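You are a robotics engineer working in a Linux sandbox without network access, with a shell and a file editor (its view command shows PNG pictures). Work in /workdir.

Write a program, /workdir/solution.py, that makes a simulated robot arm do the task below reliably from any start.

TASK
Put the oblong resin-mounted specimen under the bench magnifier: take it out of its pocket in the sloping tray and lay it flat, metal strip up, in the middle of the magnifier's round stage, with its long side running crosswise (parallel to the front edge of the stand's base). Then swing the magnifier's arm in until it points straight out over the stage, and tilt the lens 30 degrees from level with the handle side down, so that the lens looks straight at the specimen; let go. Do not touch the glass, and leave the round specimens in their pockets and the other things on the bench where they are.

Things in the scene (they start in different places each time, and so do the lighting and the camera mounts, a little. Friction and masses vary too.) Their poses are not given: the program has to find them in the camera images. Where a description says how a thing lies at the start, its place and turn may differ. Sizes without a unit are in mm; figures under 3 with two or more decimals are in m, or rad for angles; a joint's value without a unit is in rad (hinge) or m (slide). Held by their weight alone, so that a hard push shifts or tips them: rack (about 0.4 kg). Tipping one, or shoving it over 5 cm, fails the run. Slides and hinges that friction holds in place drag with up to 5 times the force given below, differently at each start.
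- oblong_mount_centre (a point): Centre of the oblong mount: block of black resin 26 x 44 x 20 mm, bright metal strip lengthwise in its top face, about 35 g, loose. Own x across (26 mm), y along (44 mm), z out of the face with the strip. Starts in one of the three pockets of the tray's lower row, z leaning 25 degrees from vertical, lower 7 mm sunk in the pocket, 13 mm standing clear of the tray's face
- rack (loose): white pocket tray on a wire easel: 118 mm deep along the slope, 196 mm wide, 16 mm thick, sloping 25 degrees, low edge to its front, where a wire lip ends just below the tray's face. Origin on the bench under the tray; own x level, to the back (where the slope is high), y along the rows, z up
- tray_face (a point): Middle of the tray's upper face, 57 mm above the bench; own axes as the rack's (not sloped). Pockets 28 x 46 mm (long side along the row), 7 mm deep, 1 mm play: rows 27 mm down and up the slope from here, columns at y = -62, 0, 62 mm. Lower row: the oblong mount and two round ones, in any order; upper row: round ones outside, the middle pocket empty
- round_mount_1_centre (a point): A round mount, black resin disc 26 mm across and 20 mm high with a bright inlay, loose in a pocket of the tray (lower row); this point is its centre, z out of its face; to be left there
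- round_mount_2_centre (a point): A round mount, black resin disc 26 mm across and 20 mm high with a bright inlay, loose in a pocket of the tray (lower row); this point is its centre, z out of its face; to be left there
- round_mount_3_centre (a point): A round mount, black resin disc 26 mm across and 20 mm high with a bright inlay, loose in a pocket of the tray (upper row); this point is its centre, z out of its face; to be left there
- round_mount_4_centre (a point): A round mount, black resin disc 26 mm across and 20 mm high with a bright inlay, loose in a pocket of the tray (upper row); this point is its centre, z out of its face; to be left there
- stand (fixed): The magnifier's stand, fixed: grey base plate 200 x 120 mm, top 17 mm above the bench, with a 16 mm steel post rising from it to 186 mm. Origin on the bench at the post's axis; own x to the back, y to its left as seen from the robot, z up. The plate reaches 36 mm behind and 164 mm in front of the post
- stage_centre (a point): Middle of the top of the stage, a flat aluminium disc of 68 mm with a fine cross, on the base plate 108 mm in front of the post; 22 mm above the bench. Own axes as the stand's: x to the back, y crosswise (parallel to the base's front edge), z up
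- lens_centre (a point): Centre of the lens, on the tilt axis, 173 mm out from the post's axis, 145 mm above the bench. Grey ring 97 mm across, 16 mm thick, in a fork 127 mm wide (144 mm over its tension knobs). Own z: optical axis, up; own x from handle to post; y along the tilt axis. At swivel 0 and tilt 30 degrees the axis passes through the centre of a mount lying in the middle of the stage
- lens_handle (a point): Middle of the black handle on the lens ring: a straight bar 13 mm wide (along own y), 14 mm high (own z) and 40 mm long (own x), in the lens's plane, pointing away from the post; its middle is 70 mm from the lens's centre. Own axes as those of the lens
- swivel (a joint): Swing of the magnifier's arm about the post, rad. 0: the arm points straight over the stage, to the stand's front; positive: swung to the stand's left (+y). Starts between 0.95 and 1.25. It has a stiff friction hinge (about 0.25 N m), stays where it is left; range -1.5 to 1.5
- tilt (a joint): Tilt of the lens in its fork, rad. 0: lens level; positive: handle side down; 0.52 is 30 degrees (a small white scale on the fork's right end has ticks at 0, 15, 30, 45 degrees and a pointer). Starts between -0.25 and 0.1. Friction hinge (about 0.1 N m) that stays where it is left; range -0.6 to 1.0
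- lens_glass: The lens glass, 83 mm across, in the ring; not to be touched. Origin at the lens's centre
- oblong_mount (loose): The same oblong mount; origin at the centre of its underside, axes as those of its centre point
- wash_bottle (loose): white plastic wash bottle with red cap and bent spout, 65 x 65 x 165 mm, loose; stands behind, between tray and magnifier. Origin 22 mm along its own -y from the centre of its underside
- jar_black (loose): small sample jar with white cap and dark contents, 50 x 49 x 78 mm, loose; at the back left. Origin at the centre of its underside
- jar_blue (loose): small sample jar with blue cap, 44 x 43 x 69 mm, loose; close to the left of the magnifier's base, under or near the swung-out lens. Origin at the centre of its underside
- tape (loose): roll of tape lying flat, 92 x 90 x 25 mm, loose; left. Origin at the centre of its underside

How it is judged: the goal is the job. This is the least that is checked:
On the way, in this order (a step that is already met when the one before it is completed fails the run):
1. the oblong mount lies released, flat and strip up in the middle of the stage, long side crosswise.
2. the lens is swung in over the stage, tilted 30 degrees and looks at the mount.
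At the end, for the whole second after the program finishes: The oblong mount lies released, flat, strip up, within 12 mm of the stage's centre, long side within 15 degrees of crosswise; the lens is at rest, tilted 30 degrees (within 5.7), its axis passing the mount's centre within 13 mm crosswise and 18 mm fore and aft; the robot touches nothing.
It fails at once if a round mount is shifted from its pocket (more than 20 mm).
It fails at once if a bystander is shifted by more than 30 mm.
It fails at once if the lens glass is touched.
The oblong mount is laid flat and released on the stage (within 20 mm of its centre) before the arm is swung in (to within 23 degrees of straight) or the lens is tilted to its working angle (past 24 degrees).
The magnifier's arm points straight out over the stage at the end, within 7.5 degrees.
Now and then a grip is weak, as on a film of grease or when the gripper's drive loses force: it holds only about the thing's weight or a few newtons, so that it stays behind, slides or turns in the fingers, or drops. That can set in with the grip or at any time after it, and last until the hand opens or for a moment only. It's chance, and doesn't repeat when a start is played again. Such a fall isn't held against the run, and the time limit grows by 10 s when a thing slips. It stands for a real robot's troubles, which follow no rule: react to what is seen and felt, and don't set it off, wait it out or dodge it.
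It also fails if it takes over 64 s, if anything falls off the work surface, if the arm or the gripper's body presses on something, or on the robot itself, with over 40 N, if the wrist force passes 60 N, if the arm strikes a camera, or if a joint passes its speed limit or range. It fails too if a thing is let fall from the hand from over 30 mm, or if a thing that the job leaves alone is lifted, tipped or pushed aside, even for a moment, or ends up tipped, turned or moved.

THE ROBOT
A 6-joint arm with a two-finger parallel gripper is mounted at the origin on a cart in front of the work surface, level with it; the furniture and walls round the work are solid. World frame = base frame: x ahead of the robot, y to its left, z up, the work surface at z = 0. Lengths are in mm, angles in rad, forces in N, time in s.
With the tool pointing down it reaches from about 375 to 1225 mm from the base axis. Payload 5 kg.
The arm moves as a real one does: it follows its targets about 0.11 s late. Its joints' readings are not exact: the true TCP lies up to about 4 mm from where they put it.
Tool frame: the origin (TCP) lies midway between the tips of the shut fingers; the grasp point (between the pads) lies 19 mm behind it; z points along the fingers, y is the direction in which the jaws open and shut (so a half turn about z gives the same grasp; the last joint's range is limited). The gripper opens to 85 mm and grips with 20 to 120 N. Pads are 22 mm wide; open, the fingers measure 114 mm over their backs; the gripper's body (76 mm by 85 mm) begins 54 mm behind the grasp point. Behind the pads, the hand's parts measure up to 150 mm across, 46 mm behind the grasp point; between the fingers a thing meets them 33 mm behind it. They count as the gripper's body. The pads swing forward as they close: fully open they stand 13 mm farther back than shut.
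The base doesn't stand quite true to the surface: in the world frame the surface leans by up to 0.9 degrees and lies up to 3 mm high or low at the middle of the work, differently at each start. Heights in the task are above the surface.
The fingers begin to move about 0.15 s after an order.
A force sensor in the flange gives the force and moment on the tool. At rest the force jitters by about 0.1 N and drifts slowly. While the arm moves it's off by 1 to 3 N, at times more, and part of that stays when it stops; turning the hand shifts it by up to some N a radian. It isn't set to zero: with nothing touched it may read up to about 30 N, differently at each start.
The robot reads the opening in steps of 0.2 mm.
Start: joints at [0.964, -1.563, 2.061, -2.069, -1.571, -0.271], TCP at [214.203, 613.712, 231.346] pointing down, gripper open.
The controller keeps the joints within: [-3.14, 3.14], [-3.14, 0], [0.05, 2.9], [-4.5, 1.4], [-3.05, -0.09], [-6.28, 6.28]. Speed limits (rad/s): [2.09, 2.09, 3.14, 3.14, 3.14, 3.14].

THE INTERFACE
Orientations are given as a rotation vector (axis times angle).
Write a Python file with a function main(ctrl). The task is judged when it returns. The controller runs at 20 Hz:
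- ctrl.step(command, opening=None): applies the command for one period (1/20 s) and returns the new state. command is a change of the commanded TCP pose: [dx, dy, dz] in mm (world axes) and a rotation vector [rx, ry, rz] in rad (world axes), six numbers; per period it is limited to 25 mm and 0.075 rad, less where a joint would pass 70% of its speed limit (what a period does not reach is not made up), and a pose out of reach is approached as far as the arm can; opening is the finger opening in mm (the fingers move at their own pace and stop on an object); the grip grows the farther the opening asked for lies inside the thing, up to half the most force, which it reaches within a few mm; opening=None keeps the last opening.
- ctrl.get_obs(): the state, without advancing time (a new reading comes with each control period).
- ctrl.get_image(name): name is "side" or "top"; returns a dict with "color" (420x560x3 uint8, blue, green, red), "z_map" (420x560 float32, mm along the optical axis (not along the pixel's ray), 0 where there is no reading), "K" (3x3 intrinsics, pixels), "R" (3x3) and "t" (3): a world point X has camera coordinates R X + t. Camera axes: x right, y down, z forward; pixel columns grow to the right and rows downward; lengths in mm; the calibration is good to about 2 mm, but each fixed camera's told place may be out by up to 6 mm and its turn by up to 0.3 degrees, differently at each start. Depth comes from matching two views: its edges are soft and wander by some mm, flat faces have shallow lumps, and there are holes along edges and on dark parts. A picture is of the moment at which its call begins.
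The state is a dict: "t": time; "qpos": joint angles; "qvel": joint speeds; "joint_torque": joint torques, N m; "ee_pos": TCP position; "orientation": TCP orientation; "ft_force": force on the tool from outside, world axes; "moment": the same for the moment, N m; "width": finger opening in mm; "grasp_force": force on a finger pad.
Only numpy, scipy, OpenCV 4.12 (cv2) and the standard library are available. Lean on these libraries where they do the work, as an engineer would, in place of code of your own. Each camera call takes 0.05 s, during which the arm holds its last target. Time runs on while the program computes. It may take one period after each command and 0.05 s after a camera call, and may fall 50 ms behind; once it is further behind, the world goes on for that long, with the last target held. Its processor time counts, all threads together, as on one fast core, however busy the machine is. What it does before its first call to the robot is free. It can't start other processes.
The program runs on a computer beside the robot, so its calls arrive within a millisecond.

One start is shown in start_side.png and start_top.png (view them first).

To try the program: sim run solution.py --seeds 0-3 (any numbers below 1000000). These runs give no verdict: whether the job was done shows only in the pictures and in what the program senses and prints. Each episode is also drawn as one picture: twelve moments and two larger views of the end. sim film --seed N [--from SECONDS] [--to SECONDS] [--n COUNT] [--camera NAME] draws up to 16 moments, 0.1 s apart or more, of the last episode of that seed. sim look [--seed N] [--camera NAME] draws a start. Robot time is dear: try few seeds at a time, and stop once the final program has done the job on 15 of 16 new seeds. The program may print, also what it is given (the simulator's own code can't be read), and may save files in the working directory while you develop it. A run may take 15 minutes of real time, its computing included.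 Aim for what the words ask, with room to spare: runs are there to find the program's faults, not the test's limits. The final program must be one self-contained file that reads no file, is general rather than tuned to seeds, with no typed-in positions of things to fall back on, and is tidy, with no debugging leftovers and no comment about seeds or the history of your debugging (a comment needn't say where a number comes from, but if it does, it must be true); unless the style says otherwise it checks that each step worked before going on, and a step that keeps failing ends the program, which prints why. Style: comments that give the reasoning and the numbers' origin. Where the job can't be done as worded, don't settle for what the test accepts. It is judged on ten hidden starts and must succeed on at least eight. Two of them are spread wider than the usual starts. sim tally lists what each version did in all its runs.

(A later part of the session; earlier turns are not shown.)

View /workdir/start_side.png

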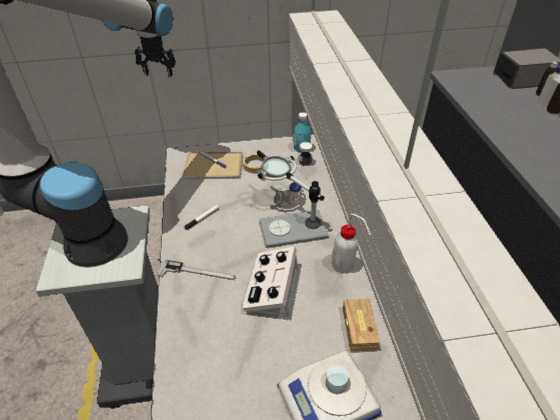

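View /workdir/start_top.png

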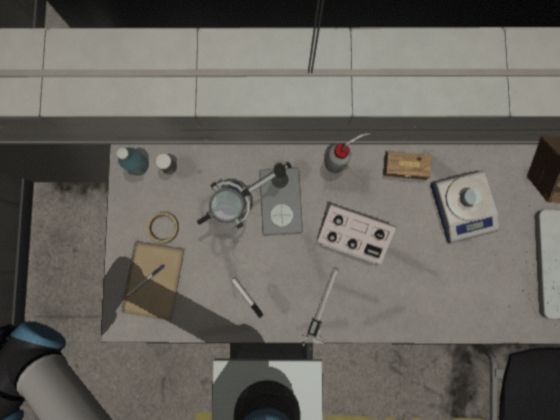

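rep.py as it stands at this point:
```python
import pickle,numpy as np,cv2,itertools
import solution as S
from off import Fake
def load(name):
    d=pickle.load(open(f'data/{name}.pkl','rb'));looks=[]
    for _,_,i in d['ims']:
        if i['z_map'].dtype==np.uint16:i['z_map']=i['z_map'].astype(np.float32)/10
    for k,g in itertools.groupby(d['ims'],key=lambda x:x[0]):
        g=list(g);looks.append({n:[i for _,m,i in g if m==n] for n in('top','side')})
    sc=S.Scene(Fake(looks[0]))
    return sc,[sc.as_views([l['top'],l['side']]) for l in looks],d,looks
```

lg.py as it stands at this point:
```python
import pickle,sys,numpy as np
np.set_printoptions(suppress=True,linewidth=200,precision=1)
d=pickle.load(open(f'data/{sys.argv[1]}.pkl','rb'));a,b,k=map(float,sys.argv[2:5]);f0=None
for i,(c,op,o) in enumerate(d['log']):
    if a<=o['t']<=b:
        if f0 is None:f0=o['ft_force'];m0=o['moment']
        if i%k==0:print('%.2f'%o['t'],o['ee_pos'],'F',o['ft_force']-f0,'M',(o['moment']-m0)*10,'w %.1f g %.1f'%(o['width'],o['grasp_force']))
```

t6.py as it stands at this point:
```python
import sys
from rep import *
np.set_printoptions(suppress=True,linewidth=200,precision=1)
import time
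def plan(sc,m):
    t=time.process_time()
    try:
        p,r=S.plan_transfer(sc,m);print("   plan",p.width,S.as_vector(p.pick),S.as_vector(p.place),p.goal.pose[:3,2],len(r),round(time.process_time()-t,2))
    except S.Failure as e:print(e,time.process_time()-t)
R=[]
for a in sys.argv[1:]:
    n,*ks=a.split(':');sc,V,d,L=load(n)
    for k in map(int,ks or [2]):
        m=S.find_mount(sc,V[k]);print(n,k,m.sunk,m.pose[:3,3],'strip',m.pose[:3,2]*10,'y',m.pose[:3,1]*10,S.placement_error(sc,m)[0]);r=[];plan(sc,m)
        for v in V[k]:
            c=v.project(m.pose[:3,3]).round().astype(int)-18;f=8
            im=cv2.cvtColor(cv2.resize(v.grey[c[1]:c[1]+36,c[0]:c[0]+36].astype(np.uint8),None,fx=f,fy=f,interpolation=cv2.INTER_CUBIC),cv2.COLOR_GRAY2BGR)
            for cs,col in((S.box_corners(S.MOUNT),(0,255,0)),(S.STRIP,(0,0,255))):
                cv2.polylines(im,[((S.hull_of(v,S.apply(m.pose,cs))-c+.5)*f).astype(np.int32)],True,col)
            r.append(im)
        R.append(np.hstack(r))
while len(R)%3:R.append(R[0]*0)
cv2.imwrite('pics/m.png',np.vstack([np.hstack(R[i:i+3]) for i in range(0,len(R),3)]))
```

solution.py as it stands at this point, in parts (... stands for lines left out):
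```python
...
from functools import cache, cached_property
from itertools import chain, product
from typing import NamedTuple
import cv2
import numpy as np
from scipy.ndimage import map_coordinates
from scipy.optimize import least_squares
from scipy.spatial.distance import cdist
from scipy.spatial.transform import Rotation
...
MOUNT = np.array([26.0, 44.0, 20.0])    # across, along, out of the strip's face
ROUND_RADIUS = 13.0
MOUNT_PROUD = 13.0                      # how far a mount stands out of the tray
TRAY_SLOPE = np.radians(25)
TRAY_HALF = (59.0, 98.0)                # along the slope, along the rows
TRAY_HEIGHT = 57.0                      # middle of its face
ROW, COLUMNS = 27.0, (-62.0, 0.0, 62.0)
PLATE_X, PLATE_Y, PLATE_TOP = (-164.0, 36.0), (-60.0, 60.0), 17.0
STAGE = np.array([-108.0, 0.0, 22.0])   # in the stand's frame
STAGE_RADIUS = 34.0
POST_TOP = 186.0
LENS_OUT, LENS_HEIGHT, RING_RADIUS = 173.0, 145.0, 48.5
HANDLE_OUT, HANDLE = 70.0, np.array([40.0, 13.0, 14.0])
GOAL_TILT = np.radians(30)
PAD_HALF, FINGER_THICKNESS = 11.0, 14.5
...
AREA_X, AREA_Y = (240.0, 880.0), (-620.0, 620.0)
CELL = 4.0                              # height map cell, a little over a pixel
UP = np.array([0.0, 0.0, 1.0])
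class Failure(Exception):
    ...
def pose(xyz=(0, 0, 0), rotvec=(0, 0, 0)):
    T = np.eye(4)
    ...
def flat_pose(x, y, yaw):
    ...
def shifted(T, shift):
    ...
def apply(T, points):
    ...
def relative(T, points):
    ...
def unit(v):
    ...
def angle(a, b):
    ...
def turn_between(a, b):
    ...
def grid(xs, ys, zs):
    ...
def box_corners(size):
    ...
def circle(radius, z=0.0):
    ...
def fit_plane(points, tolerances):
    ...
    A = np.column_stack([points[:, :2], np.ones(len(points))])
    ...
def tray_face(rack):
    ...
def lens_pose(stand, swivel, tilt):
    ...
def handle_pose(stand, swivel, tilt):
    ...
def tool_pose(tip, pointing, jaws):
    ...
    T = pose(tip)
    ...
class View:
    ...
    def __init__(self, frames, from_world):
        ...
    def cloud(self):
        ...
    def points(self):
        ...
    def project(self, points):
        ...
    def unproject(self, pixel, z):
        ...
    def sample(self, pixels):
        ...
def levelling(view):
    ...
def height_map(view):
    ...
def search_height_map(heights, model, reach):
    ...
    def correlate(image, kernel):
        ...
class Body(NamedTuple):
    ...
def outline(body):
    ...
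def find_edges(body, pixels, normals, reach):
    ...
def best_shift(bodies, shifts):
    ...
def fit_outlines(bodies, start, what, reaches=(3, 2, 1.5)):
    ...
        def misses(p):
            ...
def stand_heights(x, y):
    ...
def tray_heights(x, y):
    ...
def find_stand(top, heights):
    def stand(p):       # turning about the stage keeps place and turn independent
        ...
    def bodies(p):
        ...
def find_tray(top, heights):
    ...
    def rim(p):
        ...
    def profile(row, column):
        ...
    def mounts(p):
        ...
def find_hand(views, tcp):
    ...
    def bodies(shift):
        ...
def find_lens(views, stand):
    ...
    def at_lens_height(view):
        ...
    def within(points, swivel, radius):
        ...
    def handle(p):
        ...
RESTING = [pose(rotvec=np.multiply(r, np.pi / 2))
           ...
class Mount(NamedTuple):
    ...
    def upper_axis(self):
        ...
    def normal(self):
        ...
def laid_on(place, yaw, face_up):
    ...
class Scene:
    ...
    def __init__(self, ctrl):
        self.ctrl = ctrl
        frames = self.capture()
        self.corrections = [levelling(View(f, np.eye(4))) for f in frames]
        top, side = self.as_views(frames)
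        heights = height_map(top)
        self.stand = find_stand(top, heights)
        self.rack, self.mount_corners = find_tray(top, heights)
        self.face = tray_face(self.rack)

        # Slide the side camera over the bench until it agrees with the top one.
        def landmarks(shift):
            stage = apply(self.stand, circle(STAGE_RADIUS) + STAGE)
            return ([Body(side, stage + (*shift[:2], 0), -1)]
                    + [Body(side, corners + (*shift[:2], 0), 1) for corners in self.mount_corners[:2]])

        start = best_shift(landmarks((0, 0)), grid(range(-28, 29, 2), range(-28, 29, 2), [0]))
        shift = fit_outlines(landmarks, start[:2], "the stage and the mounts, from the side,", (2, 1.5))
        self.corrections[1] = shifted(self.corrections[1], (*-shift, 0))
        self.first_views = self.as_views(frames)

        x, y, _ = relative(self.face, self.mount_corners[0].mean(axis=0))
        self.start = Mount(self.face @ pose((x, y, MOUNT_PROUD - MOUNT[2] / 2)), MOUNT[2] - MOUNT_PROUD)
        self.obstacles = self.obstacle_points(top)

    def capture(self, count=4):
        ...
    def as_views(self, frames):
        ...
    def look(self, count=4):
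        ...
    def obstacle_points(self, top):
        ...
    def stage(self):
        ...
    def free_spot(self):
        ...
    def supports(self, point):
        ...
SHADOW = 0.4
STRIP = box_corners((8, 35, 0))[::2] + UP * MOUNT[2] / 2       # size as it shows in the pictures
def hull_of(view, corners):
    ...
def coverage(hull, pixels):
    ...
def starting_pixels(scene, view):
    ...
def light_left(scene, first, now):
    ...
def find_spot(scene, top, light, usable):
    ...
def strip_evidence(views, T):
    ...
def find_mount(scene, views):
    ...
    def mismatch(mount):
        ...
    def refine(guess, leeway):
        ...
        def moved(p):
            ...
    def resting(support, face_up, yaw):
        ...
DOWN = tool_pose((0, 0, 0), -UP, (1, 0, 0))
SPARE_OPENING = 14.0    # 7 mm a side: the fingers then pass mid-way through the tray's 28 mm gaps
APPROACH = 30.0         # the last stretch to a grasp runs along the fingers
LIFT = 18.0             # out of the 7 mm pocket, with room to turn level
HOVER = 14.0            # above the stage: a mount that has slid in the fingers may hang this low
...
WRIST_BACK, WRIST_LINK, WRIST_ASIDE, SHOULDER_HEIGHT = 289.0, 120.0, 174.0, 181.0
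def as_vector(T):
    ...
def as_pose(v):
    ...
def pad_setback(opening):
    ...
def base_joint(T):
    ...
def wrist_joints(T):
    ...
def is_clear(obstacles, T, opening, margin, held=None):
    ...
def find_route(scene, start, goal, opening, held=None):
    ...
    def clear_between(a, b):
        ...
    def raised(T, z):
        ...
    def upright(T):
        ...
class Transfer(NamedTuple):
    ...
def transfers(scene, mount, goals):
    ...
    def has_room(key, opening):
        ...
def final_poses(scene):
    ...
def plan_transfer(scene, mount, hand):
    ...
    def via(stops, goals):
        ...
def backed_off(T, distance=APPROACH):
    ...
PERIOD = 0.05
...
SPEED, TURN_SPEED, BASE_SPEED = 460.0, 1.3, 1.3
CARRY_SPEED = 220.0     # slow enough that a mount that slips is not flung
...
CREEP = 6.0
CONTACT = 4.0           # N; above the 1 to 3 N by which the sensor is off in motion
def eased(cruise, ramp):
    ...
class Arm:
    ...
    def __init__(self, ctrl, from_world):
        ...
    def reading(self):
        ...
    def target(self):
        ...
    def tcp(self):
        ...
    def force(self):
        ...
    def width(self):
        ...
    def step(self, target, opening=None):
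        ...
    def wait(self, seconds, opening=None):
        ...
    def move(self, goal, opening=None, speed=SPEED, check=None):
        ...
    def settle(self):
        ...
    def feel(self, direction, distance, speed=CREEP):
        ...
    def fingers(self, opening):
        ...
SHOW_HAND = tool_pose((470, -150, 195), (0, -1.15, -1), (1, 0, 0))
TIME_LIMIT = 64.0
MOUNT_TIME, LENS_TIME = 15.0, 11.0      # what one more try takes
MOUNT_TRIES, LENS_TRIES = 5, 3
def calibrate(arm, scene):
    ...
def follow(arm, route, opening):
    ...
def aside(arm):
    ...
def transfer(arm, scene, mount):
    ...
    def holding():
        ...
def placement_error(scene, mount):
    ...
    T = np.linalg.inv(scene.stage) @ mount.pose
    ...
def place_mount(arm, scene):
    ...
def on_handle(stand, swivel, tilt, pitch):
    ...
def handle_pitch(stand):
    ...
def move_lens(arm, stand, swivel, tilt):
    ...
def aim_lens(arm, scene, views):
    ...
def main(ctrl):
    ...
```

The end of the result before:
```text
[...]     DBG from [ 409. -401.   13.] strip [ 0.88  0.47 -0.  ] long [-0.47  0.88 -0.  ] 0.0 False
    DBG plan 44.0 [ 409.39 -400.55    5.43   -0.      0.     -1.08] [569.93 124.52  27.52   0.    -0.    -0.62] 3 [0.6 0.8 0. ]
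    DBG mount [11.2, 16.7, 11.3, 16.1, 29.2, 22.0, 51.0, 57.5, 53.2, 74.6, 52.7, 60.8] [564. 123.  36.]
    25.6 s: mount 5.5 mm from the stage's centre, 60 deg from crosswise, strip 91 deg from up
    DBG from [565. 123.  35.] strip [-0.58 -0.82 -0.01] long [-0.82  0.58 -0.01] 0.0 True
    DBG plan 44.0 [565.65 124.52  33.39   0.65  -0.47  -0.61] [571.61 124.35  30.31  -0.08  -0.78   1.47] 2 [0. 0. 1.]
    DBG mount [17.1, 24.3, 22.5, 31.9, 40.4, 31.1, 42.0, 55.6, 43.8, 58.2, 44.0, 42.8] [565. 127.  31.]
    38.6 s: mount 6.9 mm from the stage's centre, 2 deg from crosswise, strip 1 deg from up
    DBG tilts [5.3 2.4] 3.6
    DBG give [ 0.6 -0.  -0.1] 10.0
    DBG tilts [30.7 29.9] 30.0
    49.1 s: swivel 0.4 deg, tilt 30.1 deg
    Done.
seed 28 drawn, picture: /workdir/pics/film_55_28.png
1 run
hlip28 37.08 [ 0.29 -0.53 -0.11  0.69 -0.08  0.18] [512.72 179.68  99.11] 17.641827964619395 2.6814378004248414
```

```bash
cd /workdir; python3 - <<'E'
from rep import *
np.set_printoptions(suppress=True,linewidth=200,precision=1)
sc,V,d,L=load('hlip28')
log=d['log'];F=np.array([o['ft_force'] for c,op,o in log]);
for i in range(6,len(F)):
    if np.linalg.norm(F[i]-np.median(F[i-6:i],0))>5:o=log[i][2];print(round(o['t'],2),o['ee_pos'],F[i]-np.median(F[i-6:i],0),o['width'])
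k=d['ims'][8][0];o=log[k-1][2];tcp=sc.corrections[0]@S.pose(o['ee_pos'],o['orientation'])
sh=S.find_hand(V[1],tcp);print(sh,sc.stage[:3,3],S.apply(sc.corrections[0],(570,124,30))+sh-(570,124,30))
E
python3 t6.py hlip28:2:3 | grep -v plan
```

View /workdir/pics/film_55_28.png

```text
6.31 [ 473.9 -395.6   46.9] [-3.3  4.1 22.2] 39.96
6.36 [ 474.4 -396.    46.8] [-3.5  4.  23.1] 39.96
6.41 [ 474.6 -396.2   46.8] [-3.   3.9 23.2] 39.96
6.46 [ 474.6 -396.2   46.9] [-1.7  2.1 12.3] 39.96
6.56 [ 474.4 -396.2   46.6] [  1.2  -5.  -19.5] 34.188
6.61 [ 474.7 -396.1   46.8] [ 9.6  5.5 22.4] 27.084
6.66 [ 475.3 -396.8   47.6] [ 6.8 -0.7  3.8] 24.42
6.71 [ 475.3 -396.8   47.6] [ 6.4 -0.5  5. ] 24.42
6.91 [ 475.1 -396.8   47.7] [ 0.8 -2.9 -6.1] 24.42
6.96 [ 474.6 -396.7   47.9] [ -0.6  -5.1 -17.4] 24.42
7.01 [ 473.5 -396.    48.3] [ -2.7  -3.5 -29.6] 24.42
7.06 [ 472.1 -395.4   49.7] [ -1.9  -1.6 -26.3] 24.42
7.11 [ 470.8 -395.3   52.2] [ -2.7  -0.4 -16.7] 24.42
7.16 [ 469.4 -395.4   55.1] [-1.9  0.3 -5.2] 24.42
15.56 [ 411.2 -407.6    3.4] [0.  0.5 6.7] 42.846000000000004
15.61 [ 411.2 -407.6    3.4] [-0.1  0.3  6.4] 42.846000000000004
15.81 [ 411.  -407.3    3.6] [ 0.3 -0.2 -7.4] 42.846000000000004
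15.86 [ 411.  -407.1    4.3] [ 0.3 -0.5 -8. ] 42.846000000000004
15.91 [ 410.9 -407.1    5.7] [ 0.4 -0.3 -5.5] 42.846000000000004
23.26 [571.4 117.8  27.5] [-1.9  0.7  7.6] 42.846000000000004
23.31 [571.7 117.8  27.5] [-1.9  0.4  9.4] 42.846000000000004
30.07 [567.2 117.8  34.1] [-0.5  0.3  5.6] 42.624
30.12 [567.2 117.8  34.1] [-0.5  0.2  5.6] 42.624
30.32 [567.1 117.8  34.4] [ 0.6 -0.2 -6.1] 42.402
30.38 [567.  117.8  35. ] [ 0.1 -0.4 -5.6] 42.402
35.62 [573.  117.6  34.6] [-0.9 -0.   5.8] 42.402
35.67 [573.2 117.6  34.5] [-1.1 -0.1  8.4] 42.402
46.84 [446.2 129.8  98.1] [-14.1   2.    0.5] 17.538
46.89 [445.7 129.9  97.7] [-14.4   1.7   0.7] 25.086000000000002
46.94 [445.5 130.   97.6] [-14.2   1.6   0.5] 32.412000000000006
46.99 [445.5 130.   97.6] [-7.2  1.1  0.6] 39.294000000000004
[-1.7  6.7  5.1] [569.9 124.5  22. ] [-1.5  6.8 -0.7]
DBG mount [10.1, 15.5, 10.7, 15.6, 39.2, 38.0, 45.9, 59.9, 45.5, 53.3, 70.0, 80.3] [ 410. -401.   15.]
hlip28 2 0.0 [ 409.4 -400.6   12.9] strip [ 8.8  4.7 -0. ] y [-4.7  8.8 -0. ] 549.0388959557699
Traceback (most recent call last):
  File "/workdir/t6.py", line 14, in <module>
    m=S.find_mount(sc,V[k]);print(n,k,m.sunk,m.pose[:3,3],'strip',m.pose[:3,2]*10,'y',m.pose[:3,1]*10,S.placement_error(sc,m)[0]);r=[];plan(sc,m)
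                                                                                                                                       ~~~~^^^^^^
  File "/workdir/t6.py", line 8, in plan
    p,r=S.plan_transfer(sc,m);print("   plan",p.width,S.as_vector(p.pick),S.as_vector(p.place),p.goal.pose[:3,2],len(r),round(time.process_time()-t,2))
        ~~~~~~~~~~~~~~~^^^^^^
TypeError: plan_transfer() missing 1 required positional argument: 'hand'
```

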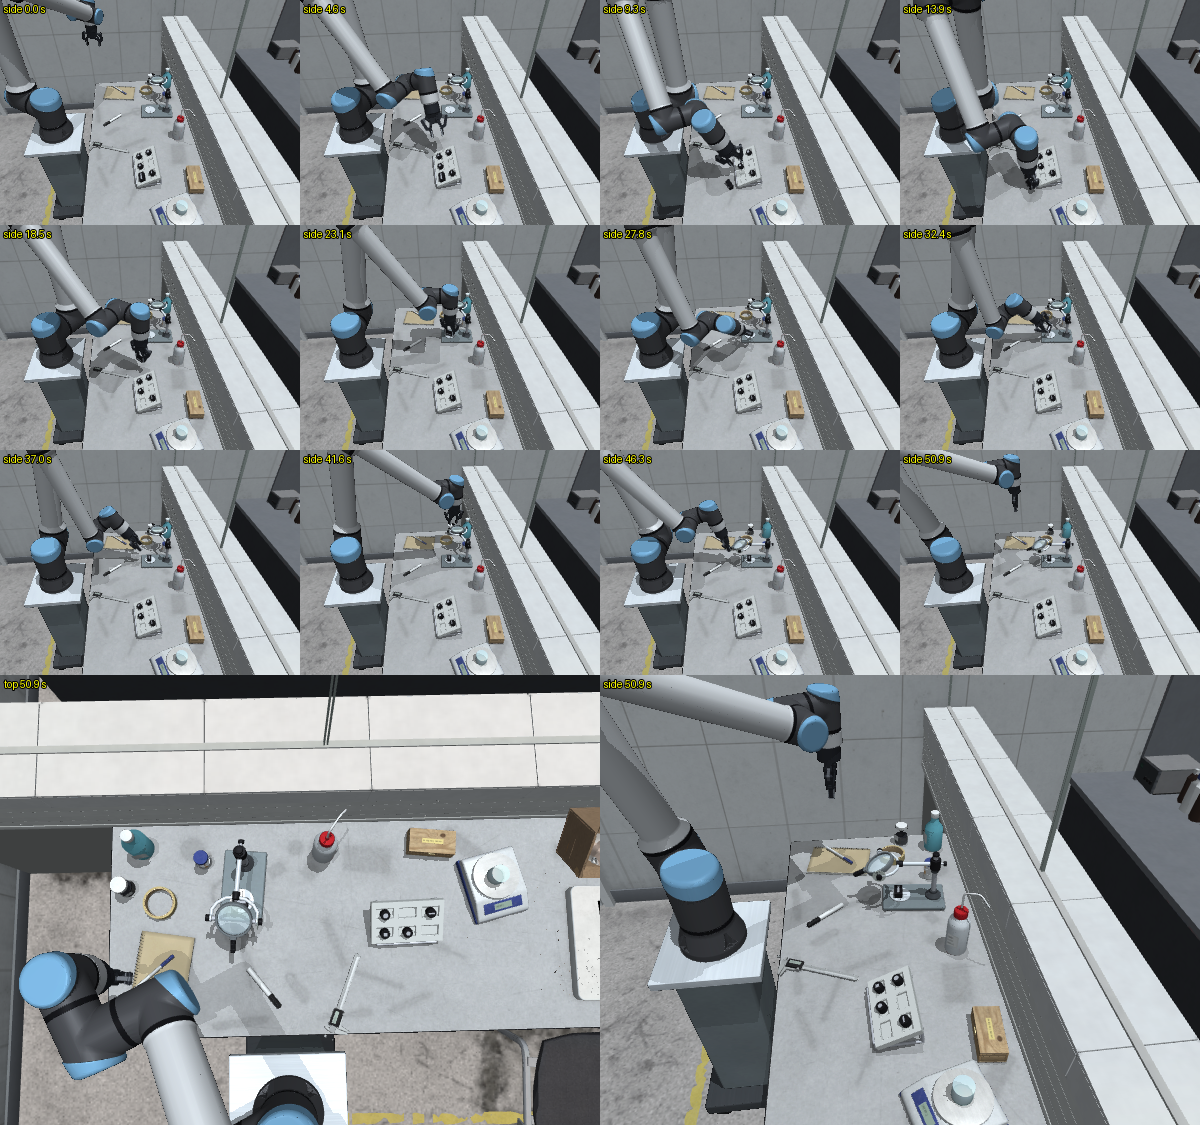

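```bash
cd /workdir; sed -i 's/p,r=S.plan_transfer(sc,m);/p,a,r=S.plan_transfer(sc,m,S.as_pose([370,390,250,0,0,0]));/' t6.py; cat > t8.py <<'E'
from rep import *
import sys
np.set_printoptions(suppress=True,linewidth=200,precision=1)
_f=S.fit_outlines;last={}
def spy(b,st,what,*a):
    p=_f(b,st,what,*a);last[what]=(b(p),st,p);return p
S.fit_outlines=spy
def draw(view,bodies,c,w=30,f=7):
    c=view.project(c).round().astype(int); x0,y0=c-w
    im=cv2.cvtColor(cv2.resize(view.grey[y0:y0+2*w,x0:x0+2*w].astype(np.uint8),None,fx=f,fy=f,interpolation=cv2.INTER_CUBIC),cv2.COLOR_GRAY2BGR)
    for v,cs,_ in bodies:
        if v.K[0,0]!=view.K[0,0]:continue
        p=(v.project(cs)-(x0,y0)+.5)*f-.5
        cv2.polylines(im,[(cv2.convexHull(p.astype(np.float32))*16).astype(np.int32)],True,(0,255,0),1,cv2.LINE_AA,4)
    return im
R=[]
for n in sys.argv[1:]:
    sc,V,d,L=load(n);k=d['ims'][8][0];o=d['log'][k-1][2];tcp=sc.corrections[0]@S.pose(o['ee_pos'],o['orientation'])
    sh=S.find_hand(V[1],tcp);b=last['the hand'][0];lm=last['the stage and the mounts, from the side,']
    lean=[np.degrees(S.Rotation.from_matrix(c[:3,:3]).as_rotvec()[:2]).round(2).tolist() for c in sc.corrections]
    print(n,sh,last['the hand'][1],lm[1:],lean,o['qvel'].round(3).tolist())
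    R.append(np.hstack([draw(v,b,S.apply(tcp,(0,0,-40))) for v in V[1]]+[draw(sc.first_views[1],lm[0],sc.start.pose[:3,3]),draw(sc.first_views[1],lm[0],sc.stage[:3,3])]))
cv2.imwrite('pics/m.png',np.vstack(R))
E
python3 t8.py hlip28 hrim25 hstage26 hstay24
```

View /workdir/pics/m.png

```text
hlip28 [-1.7  6.7  5.1] [-2.  8.  4.] (array([ 0., -6.]), array([-0.9, -5.5])) [[-0.17, 0.51], [-0.08, 0.44]] [-0.002, 0.0, 0.002, -0.01, 0.001, -0.011]
hrim25 [-5.1  0.8 -2.5] [-6.  0. -2.] (array([6., 6.]), array([5.7, 6.3])) [[0.33, -0.86], [0.15, -0.67]] [-0.001, 0.004, 0.0, -0.012, 0.0, -0.008]
hstage26 [-7.8  5.4 -0.1] [-8.  6.  0.] (array([ 6., -4.]), array([ 5.7, -4.8])) [[0.15, -0.2], [0.19, 0.05]] [-0.001, 0.003, 0.005, -0.013, 0.0, -0.01]
hstay24 [-5.5  9.6 -3. ] [-6.  8. -2.] (array([  4., -14.]), array([  4.7, -13.8])) [[-0.83, 0.34], [-0.51, 0.68]] [-0.001, 0.003, 0.004, -0.011, -0.0, -0.005]
```

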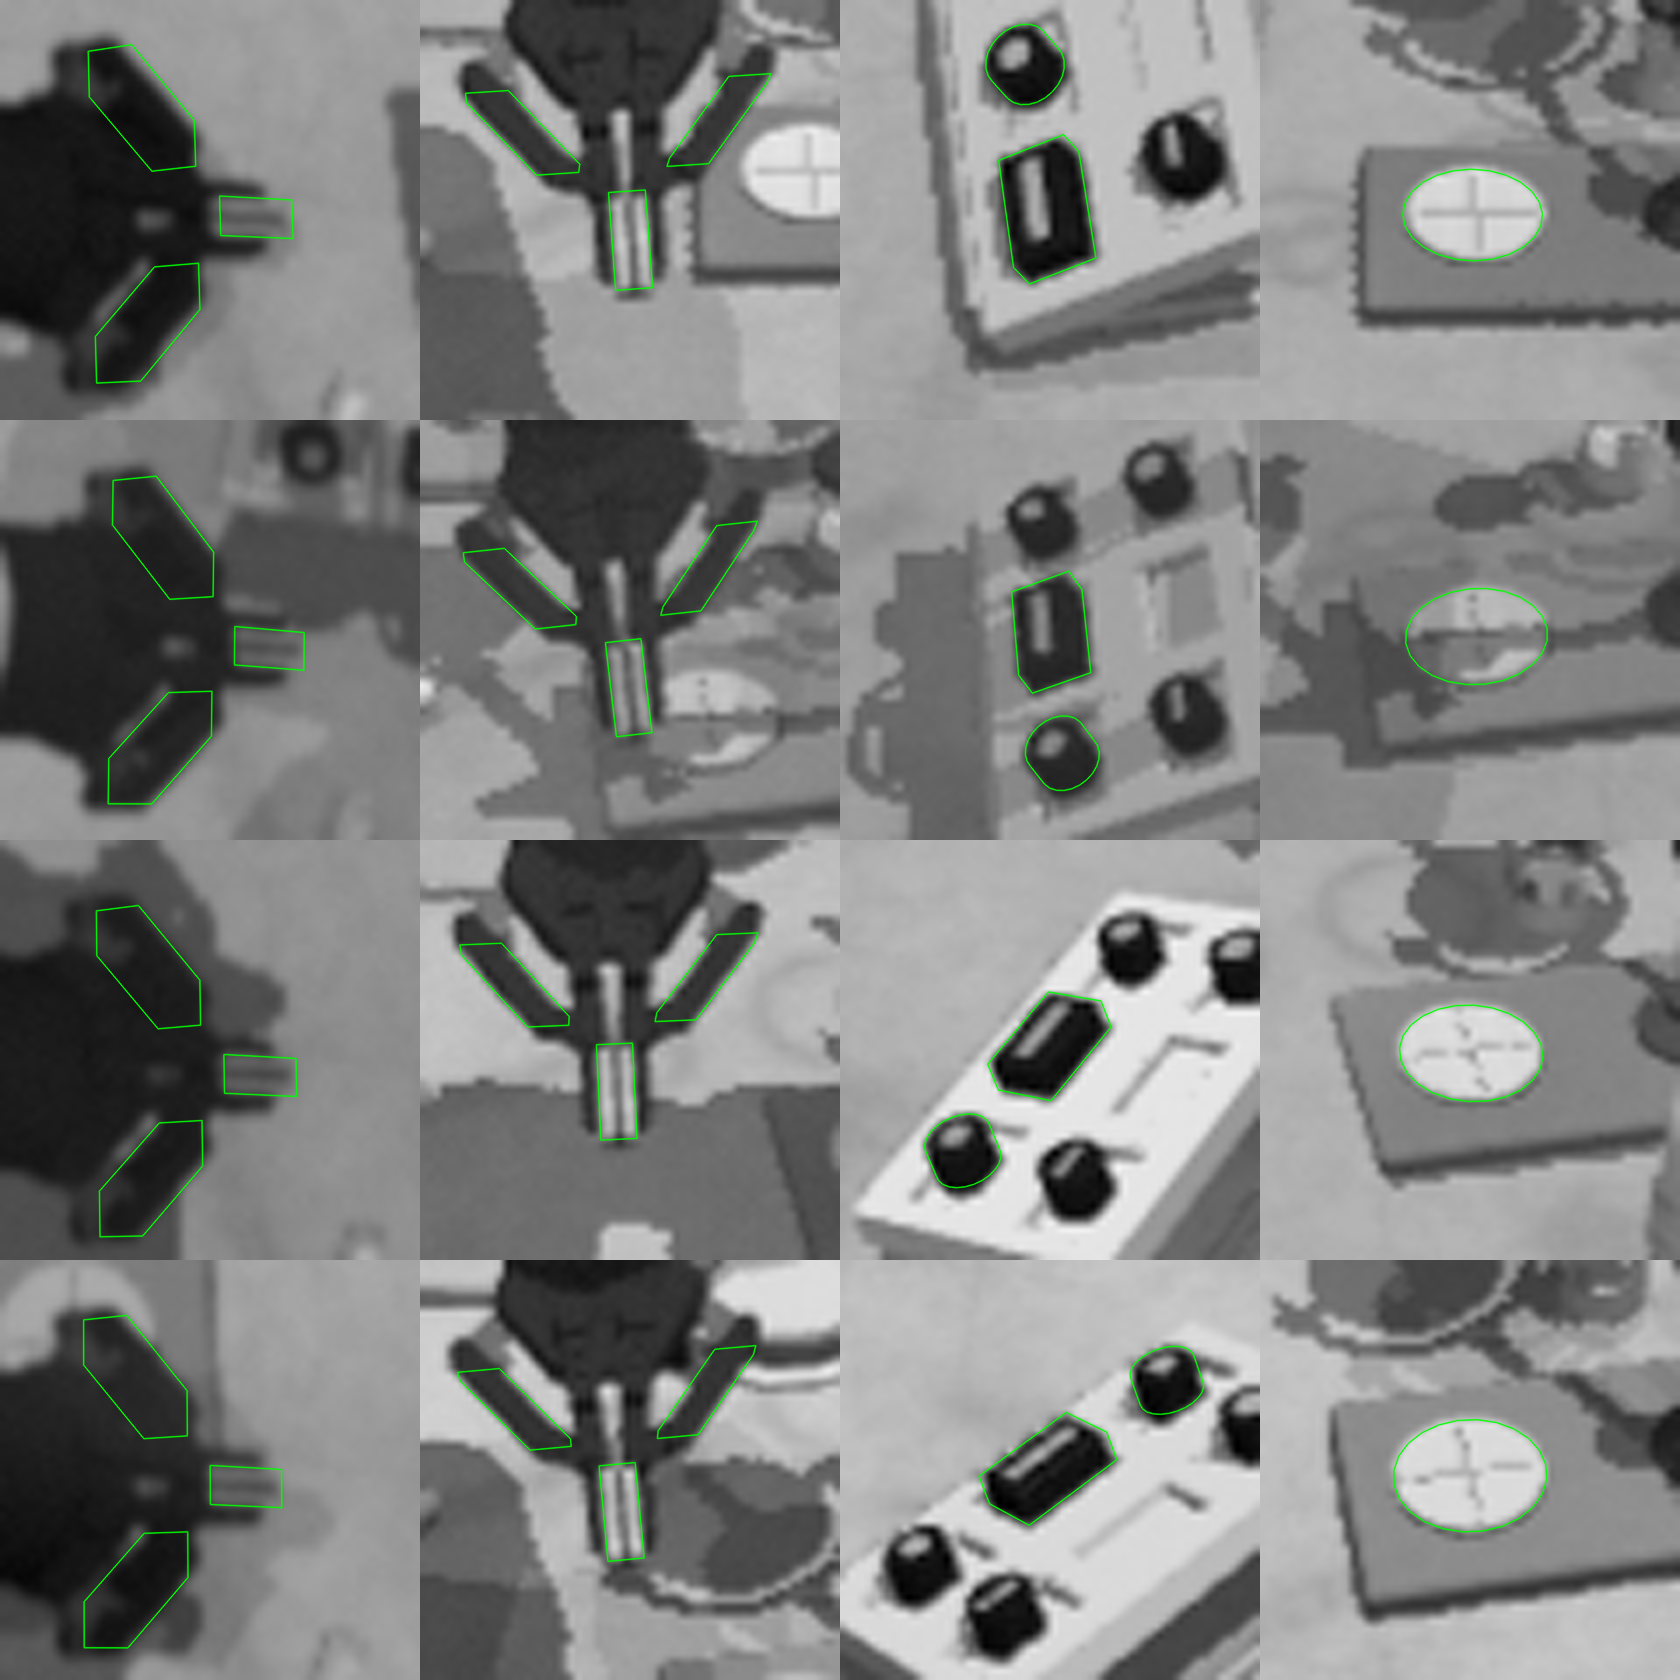

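```bash
cd /workdir; cat > t9.py <<'E'
from rep import *
import sys,io,contextlib
np.set_printoptions(suppress=True,linewidth=200,precision=1)
for n in sys.argv[1:]:
  with contextlib.redirect_stdout(io.StringIO()):
    sc,V,d,L=load(n);log=d['log'];k=d['ims'][8][0];o=log[k-1][2];tcp=sc.corrections[0]@S.pose(o['ee_pos'],o['orientation'])
    sh=S.find_hand(V[1],tcp);W=S.shifted(sc.corrections[0],sh)
    m=S.find_mount(sc,V[2]);p,_,_=S.plan_transfer(sc,sc.start,S.SHOW_HAND)
  ops=[(i,op) for i,(c,op,o) in enumerate(log) if op is not None]
  ic=[i for i,op in ops if op==8][0];ir=[i for i,op in ops if i>ic+30 and op>30][0]
  F=np.array([o['ft_force'] for c,op,o in log])
  print(n,'contact-plan %.1f'%(S.apply(W,log[ir][2]['ee_pos'])[2]-p.place[2,3]),'pick short',S.relative(p.pick,S.apply(W,log[ic][2]['ee_pos']))[2].round(1),'close F',S.relative(S.pose()@np.block([[p.pick[:3,:3],np.zeros((3,1))],[np.zeros((1,3)),1]]),F[ic+7]-F[ic]),'err',S.relative(sc.stage,m.pose[:3,3])[:2],'ty',sc.start.pose[1,3].round())
E
python3 t9.py r{0..14}
```

```text
r0 contact-plan -2.7 pick short -0.8 close F [ 1.4  1.6 -5.3] err [-0.3 -1.3] ty -160.0
r1 contact-plan -0.4 pick short -0.8 close F [ 0.6  0.7 -3.5] err [-1.3 -0.3] ty -370.0
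r2 contact-plan -2.6 pick short -0.8 close F [-0.   0.8 -4.3] err [ 0.  -1.1] ty -175.0
r3 contact-plan 1.4 pick short -0.8 close F [ 0.7  0.5 -4.8] err [-0.9  0.2] ty -275.0
r4 contact-plan 5.7 pick short -0.8 close F [  1.9   5.3 -20.5] err [-0.6  0.2] ty -301.0
r5 contact-plan -2.7 pick short -0.8 close F [ 1.4 -1.  -5.9] err [-1.2  3.5] ty -236.0
r6 contact-plan 1.2 pick short -0.8 close F [ 1.   0.6 -5.3] err [-0.7 -1.1] ty -225.0
r7 contact-plan 1.0 pick short -0.8 close F [ -0.9   7.  -14.6] err [-0.4 -1.5] ty -357.0
r8 contact-plan 0.7 pick short -0.8 close F [ 0.3  0.5 -4.1] err [-0.3 -1.5] ty -378.0
r9 contact-plan 0.6 pick short -0.8 close F [ 1.1  0.8 -4.7] err [-0.5  0.8] ty -246.0
r10 contact-plan 0.7 pick short -0.8 close F [  1.8   7.7 -14.7] err [ 0.1 -0.3] ty -416.0
r11 contact-plan 1.4 pick short -0.8 close F [-0.   0.9 -4.4] err [-2.3 -0.3] ty -225.0
r12 contact-plan -0.5 pick short -0.8 close F [ 0.7  0.1 -6.2] err [-0.7 -0.5] ty -222.0
r13 contact-plan 0.9 pick short -0.8 close F [-0.4  1.8 -9.2] err [-0.4  0.7] ty -204.0
r14 contact-plan 0.5 pick short -0.8 close F [ 0.7  0.5 -4.1] err [ 0.4 -0.3] ty -266.0
```

```bash
cd /workdir; python3 lg.py r4 7.2 8.6 1; python3 lg.py r4 8.6 15 6; echo; python3 lg.py r2 13 15.3 3; echo; python3 lg.py r10 7.6 8.8 1; python3 lg.py r5 17.5 19.6 4
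```

```text
7.21 [ 483.2 -304.4   54.3] F [0. 0. 0.] M [0. 0. 0.] w 40.0 g 0.0
7.26 [ 483.5 -304.4   53.6] F [-0.   0.4  0.3] M [-0. -0. -0.] w 40.0 g 0.0
7.31 [ 483.8 -304.4   53. ] F [0.6 0.3 0.3] M [ 0.  -0.1  0. ] w 40.0 g 0.0
7.36 [ 484.1 -304.5   52.3] F [ 0.2  0.5 -0. ] M [ 0.  -0.   0.1] w 40.0 g 0.0
7.41 [ 484.4 -304.5   51.6] F [-0.2  0.4 -0.4] M [ 0.1  0.1 -0.1] w 40.0 g 0.0
7.46 [ 484.7 -304.5   51. ] F [-0.3  0.5 -0.2] M [0.  0.2 0. ] w 40.0 g 0.0
7.51 [ 485.  -304.5   50.3] F [-0.4  0.5 -0.6] M [ 0.2  0.3 -0.1] w 40.0 g 0.0
7.56 [ 485.2 -304.6   49.9] F [-0.4  0.5 -0.4] M [0.1 0.2 0. ] w 40.0 g 0.0
7.61 [ 485.3 -304.5   49.7] F [-0.5  0.5 -0.5] M [0.  0.2 0. ] w 40.0 g 0.0
7.66 [ 485.9 -305.    50.3] F [-7.5  5.1 27.7] M [  9.2 -10.9   4.4] w 34.4 g 12.7
7.71 [ 486.  -305.4   50.6] F [-5.7  1.2 20. ] M [  0.9 -10.8   0.8] w 26.9 g 10.4
7.76 [ 486.1 -305.5   50.8] F [-4.4  3.1 20.4] M [  5.1 -14.    2.9] w 24.4 g 59.7
7.81 [ 486.1 -305.5   50.8] F [-4.2  2.6 20.3] M [  3.7 -15.2   2.3] w 24.4 g 59.6
7.86 [ 486.1 -305.5   50.8] F [-4.1  2.7 20.2] M [  3.5 -15.2   2.2] w 24.4 g 59.6
7.91 [ 486.1 -305.5   50.8] F [-4.1  2.7 20. ] M [  3.4 -15.3   2.3] w 24.4 g 59.5
7.96 [ 486.  -305.5   50.8] F [-3.4  2.4 18.9] M [  2.6 -15.9   1.8] w 24.4 g 59.2
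8.01 [ 485.9 -305.5   50.8] F [ 1.9 -1.1  9.6] M [ -5.6 -17.9  -1.7] w 24.4 g 59.7
8.06 [ 485.5 -305.3   50.8] F [ 0.3  0.1 -1.4] M [-0.1  0.5 -0.1] w 24.4 g 58.9
8.11 [ 484.8 -304.7   51.2] F [ 0.6  0.1 -1.6] M [-0.1 -2.2  0. ] w 24.4 g 58.9
8.16 [ 484.2 -304.5   52.3] F [ 1.7 -0.1 -1.3] M [-0.  -3.   0.1] w 24.4 g 58.9
8.21 [ 483.5 -304.4   53.8] F [ 1.9  0.3 -1.1] M [-0.1 -3.2  0.1] w 24.4 g 58.9
8.26 [ 482.6 -304.3   55.7] F [ 1.3  0.7 -0.6] M [-0.1 -2.2  0.1] w 25.8 g 14.3
8.31 [ 481.7 -304.2   57.7] F [ 0.2  0.5 -0.7] M [ 0.1  0.7 -0. ] w 26.0 g 3.9
8.36 [ 480.8 -304.1   59.7] F [-0.2  0.8 -1.1] M [0.1 0.7 0. ] w 26.0 g 3.4
8.41 [ 479.9 -304.    61.6] F [-0.7  0.4 -1.1] M [ 0.3  0.6 -0. ] w 24.6 g 36.9
8.46 [ 479.2 -304.    63.2] F [-0.9  0.6 -1. ] M [ 0.2  0.7 -0.1] w 24.0 g 64.2
8.51 [ 478.6 -303.9   64.5] F [-0.5  0.5 -1.2] M [ 0.1  0.5 -0. ] w 24.0 g 64.2
8.56 [ 478.2 -303.9   65.3] F [-0.2  0.  -1.3] M [-0.   0.6 -0.1] w 24.0 g 64.2
8.66 [ 476.4 -303.6   65.5] F [ 0.5 -0.2  0.5] M [-0.2 -0.3 -0.1] w 24.0 g 64.2
8.96 [ 447.3 -301.2   60.5] F [1.8 1.1 1.4] M [-0.5 -4.4  0.3] w 24.0 g 64.3
9.26 [ 418.1 -298.5   56.3] F [ 0.7 -0.3  1.3] M [-1.5 -8.6  0.3] w 24.0 g 64.3
9.56 [ 418.2 -274.7   56. ] F [ 0.5 -1.7  2.1] M [-2.5 -9.1  0.4] w 24.0 g 64.3
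9.86 [ 423.5 -214.5   55.7] F [-0.7 -0.2  2.4] M [-0.5 -9.1  0.3] w 24.0 g 64.3
10.16 [ 426.4 -181.5   55.6] F [-0.4  0.2  1.7] M [-0.9 -8.8  0.2] w 24.0 g 64.3
10.46 [ 435.3 -167.3   55. ] F [-0.4 -0.5  1.7] M [-1.8 -8.8  0.4] w 24.0 g 64.3
10.76 [ 459.1 -131.1   53.4] F [-0.3 -0.9  0.8] M [-1.5 -8.7  0.3] w 24.0 g 64.3
11.06 [492.4 -80.2  51. ] F [-0.5  1.4  1.8] M [-1.3 -8.9  0.3] w 24.0 g 64.3
11.36 [527.2 -26.9  48.6] F [-1.2  0.6  1.3] M [-0.8 -9.   0.2] w 24.0 g 64.3
11.66 [555.1  15.9  46.6] F [0.8 1.4 1.1] M [-0.4 -9.4  0.3] w 24.0 g 64.3
11.96 [569.4  37.9  45.6] F [0.2 0.5 1.9] M [-0.4 -9.5  0.3] w 24.0 g 64.3
12.26 [570.8  40.1  45.4] F [0.4 0.7 1.4] M [-1.1 -9.1  0.4] w 24.0 g 64.3
12.56 [570.8  40.1  44. ] F [0.2 0.5 1.4] M [-1.1 -9.2  0.4] w 24.0 g 64.3
12.86 [570.8  40.1  42.5] F [0.1 0.4 1.7] M [-1.2 -9.1  0.3] w 24.0 g 64.3
13.16 [570.8  40.1  41. ] F [0.2 0.5 1.8] M [-1.1 -9.1  0.3] w 24.0 g 64.3
13.46 [570.8  40.1  39.5] F [0.2 0.8 2. ] M [-1.1 -9.2  0.3] w 24.0 g 64.3
13.76 [570.7  40.1  38. ] F [0.2 0.6 1.8] M [-1.  -9.2  0.3] w 24.0 g 64.3
14.06 [571.   40.   37.1] F [0.1 0.1 5.1] M [-3.5 -8.9  0.3] w 24.0 g 64.7
14.36 [570.9  40.1  37.4] F [0.4 0.5 2.2] M [-1.1 -9.2  0.4] w 40.0 g 0.0
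14.66 [570.7  40.1  43.8] F [0.6 0.5 0.9] M [-1.  -9.1  0.3] w 40.0 g 0.0
14.96 [571.2  40.1  70. ] F [0.1 0.1 0.1] M [-1.3 -9.2  0.4] w 40.0 g 0.0

13.13 [524.8  -2.9  33.6] F [-0.2 -0.1  0.3] M [ 0.  -0.1 -0.1] w 25.3 g 24.4
13.28 [524.8  -2.9  32.8] F [-0.1  0.1  0.4] M [-0.1 -0.1 -0.1] w 25.3 g 24.4
13.43 [524.8  -2.8  32.1] F [-0.5 -0.4  0.3] M [ 0.  -0.  -0.1] w 25.3 g 24.4
13.58 [524.8  -2.8  31.3] F [-0.8 -0.1  2.8] M [ 0.5  0.7 -0. ] w 25.3 g 24.7
13.73 [524.9  -2.9  30.7] F [-0.6  0.2  3. ] M [ 0.2  1.8 -0. ] w 25.3 g 24.4
13.88 [524.9  -2.9  29.9] F [-0.4  0.2  2.8] M [0.3 1.8 0. ] w 25.3 g 24.4
14.03 [524.9  -2.9  29.2] F [-0.6 -0.1  2.5] M [0.2 1.7 0. ] w 25.3 g 24.4
14.18 [524.9  -2.9  28.5] F [-0.2  0.2  2.8] M [0.2 1.3 0.1] w 25.3 g 24.4
14.33 [524.8  -2.8  28.3] F [0.2 0.5 0.7] M [-0.   0.1  0.1] w 38.6 g 0.0
14.48 [524.8  -2.8  28.3] F [0.1 0.3 0.5] M [ 0. -0.  0.] w 40.0 g 0.0
14.63 [524.7  -2.8  28.9] F [ 0.3  0.3 -0.3] M [-0.  0.  0.] w 40.0 g 0.0
14.78 [524.6  -2.9  40.1] F [-0.9  0.1 -0. ] M [-0.1 -0.1 -0.2] w 40.0 g 0.0
15.00 [525.   -3.3  57.6] F [-0.5  0.4  0.3] M [-0.1 -0.   0. ] w 40.0 g 0.0
15.15 [524.4  -3.2  66.7] F [-0.2  0.5 -1.4] M [0.1 0.1 0. ] w 40.0 g 0.0
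15.30 [524.5  -3.7  97.6] F [-0.6  0.4 -0.1] M [-0.   0.1  0.1] w 40.0 g 0.0

7.60 [ 519.7 -420.7   48.7] F [0. 0. 0.] M [0. 0. 0.] w 40.0 g 0.0
7.65 [ 520.  -420.7   48. ] F [ 0.2  0.1 -0.1] M [-0.1 -0.  -0. ] w 40.0 g 0.0
7.70 [ 520.3 -420.7   47.3] F [ 0.7 -0.3  0. ] M [-0.1  0.2  0.2] w 40.0 g 0.0
7.75 [ 520.6 -420.8   46.7] F [ 1.1 -0.5  0.1] M [-0.1  0.2  0.1] w 40.0 g 0.0
7.80 [ 520.9 -420.8   46. ] F [ 0.8  0.2 -0.3] M [-0.1  0.2  0.2] w 40.0 g 0.0
7.85 [ 521.2 -420.8   45.4] F [ 0.7  0.1 -0.4] M [-0.   0.3  0. ] w 40.0 g 0.0
7.90 [ 521.5 -420.9   45. ] F [-1.6  1.3  6.7] M [ 2.4 -3.7  1.8] w 40.0 g 3.7
7.95 [ 521.7 -421.    45. ] F [-1.7  2.   7.6] M [ 3.  -3.9  2.5] w 40.0 g 3.9
8.00 [ 521.8 -421.3   45.3] F [-0.6 -1.1  1.8] M [-1.9  0.  -0.7] w 34.2 g 1.1
8.05 [ 521.8 -421.3   45.2] F [ 8.3  3.1 27.6] M [  2.9 -56.8   4.7] w 26.9 g 14.9
8.10 [ 522.3 -421.8   45.9] F [ 1.4  2.1 15.8] M [  2.4 -21.    3.3] w 24.4 g 61.2
8.15 [ 522.3 -421.7   45.9] F [ 1.6  1.9 16.1] M [  2.  -22.3   3.1] w 24.4 g 61.3
8.20 [ 522.3 -421.7   45.9] F [ 1.6  1.8 16.2] M [  1.7 -22.1   3. ] w 24.4 g 61.3
8.25 [ 522.3 -421.7   45.9] F [ 1.6  1.7 15.9] M [  1.7 -22.1   2.9] w 24.4 g 61.2
8.30 [ 522.3 -421.8   45.9] F [ 2.4  1.5 15.1] M [  0.9 -22.7   2.7] w 24.4 g 61.1
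8.35 [ 522.2 -421.8   46. ] F [ 3.3 -0.7 10.7] M [ -3.6 -20.    0.3] w 24.4 g 60.5
8.40 [ 521.8 -421.6   46.1] F [ 2.2 -1.   3.5] M [-4.3 -8.5 -1.3] w 24.4 g 59.7
8.45 [ 521.2 -421.2   46.4] F [ 1.5  0.2 -1.2] M [-0.3 -1.4  0. ] w 24.4 g 59.2
8.50 [ 520.4 -420.8   47.4] F [ 1.7 -0.3 -1.2] M [-0.1 -1.8  0. ] w 24.4 g 59.2
8.55 [ 519.7 -420.7   48.9] F [ 1.6 -0.1 -1. ] M [-0.1 -1.9 -0. ] w 24.4 g 59.2
8.60 [ 518.8 -420.6   50.7] F [ 1.2 -0.1  0.2] M [-0.2 -1.4  0. ] w 24.4 g 59.2
8.65 [ 517.9 -420.5   52.7] F [ 0.5 -0.1 -0. ] M [0.  0.6 0.2] w 24.4 g 59.2
8.70 [ 517.  -420.4   54.7] F [ 0.2  0.1 -0.8] M [0.2 0.6 0.1] w 24.4 g 59.2
8.75 [ 516.1 -420.4   56.7] F [ 0.4  0.  -1.1] M [-0.   0.6  0.2] w 24.4 g 59.2
8.80 [ 515.4 -420.3   58.3] F [-0.1 -0.8 -1.5] M [ 0.3  0.6 -0. ] w 24.4 g 59.2
17.60 [592.  113.6  38.9] F [-0.1 -0.2 -0.3] M [ 0.   0.1 -0.1] w 25.5 g 14.2
17.80 [592.  113.6  37.9] F [-0.  -0.3 -0.4] M [-0.1 -0.1  0.1] w 25.5 g 14.2
18.00 [592.  113.6  36.9] F [ 0.4 -0.2 -0.5] M [-0.  -0.4  0.1] w 25.5 g 14.2
18.20 [592.1 113.6  35.9] F [-0.7 -0.7  2.1] M [0.8 1.3 0.5] w 25.5 g 14.2
18.40 [592.1 113.6  35. ] F [-0.6 -0.3  2.1] M [0.8 1.3 0.4] w 25.5 g 14.2
18.60 [592.1 113.6  34. ] F [-0.  -0.2  2.1] M [1.  1.  0.2] w 25.5 g 14.2
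18.80 [592.1 113.6  33. ] F [-0.5 -0.5  2. ] M [0.5 0.9 0.5] w 25.5 g 14.2
19.00 [592.2 113.6  32.5] F [-0.2 -0.2  0.3] M [0.1 0.3 0. ] w 30.2 g 0.0
19.20 [592.  113.7  32.4] F [-0.2 -0.2  0.7] M [0.1 0.2 0. ] w 40.0 g 0.0
19.40 [591.8 112.9  34.9] F [-0.2 -0.  -0.4] M [-0.  -0.   0.1] w 40.0 g 0.0
19.60 [592.  107.4  54.6] F [0.4 0.1 0.3] M [ 0.3 -0.5 -0. ] w 40.0 g 0.0
```

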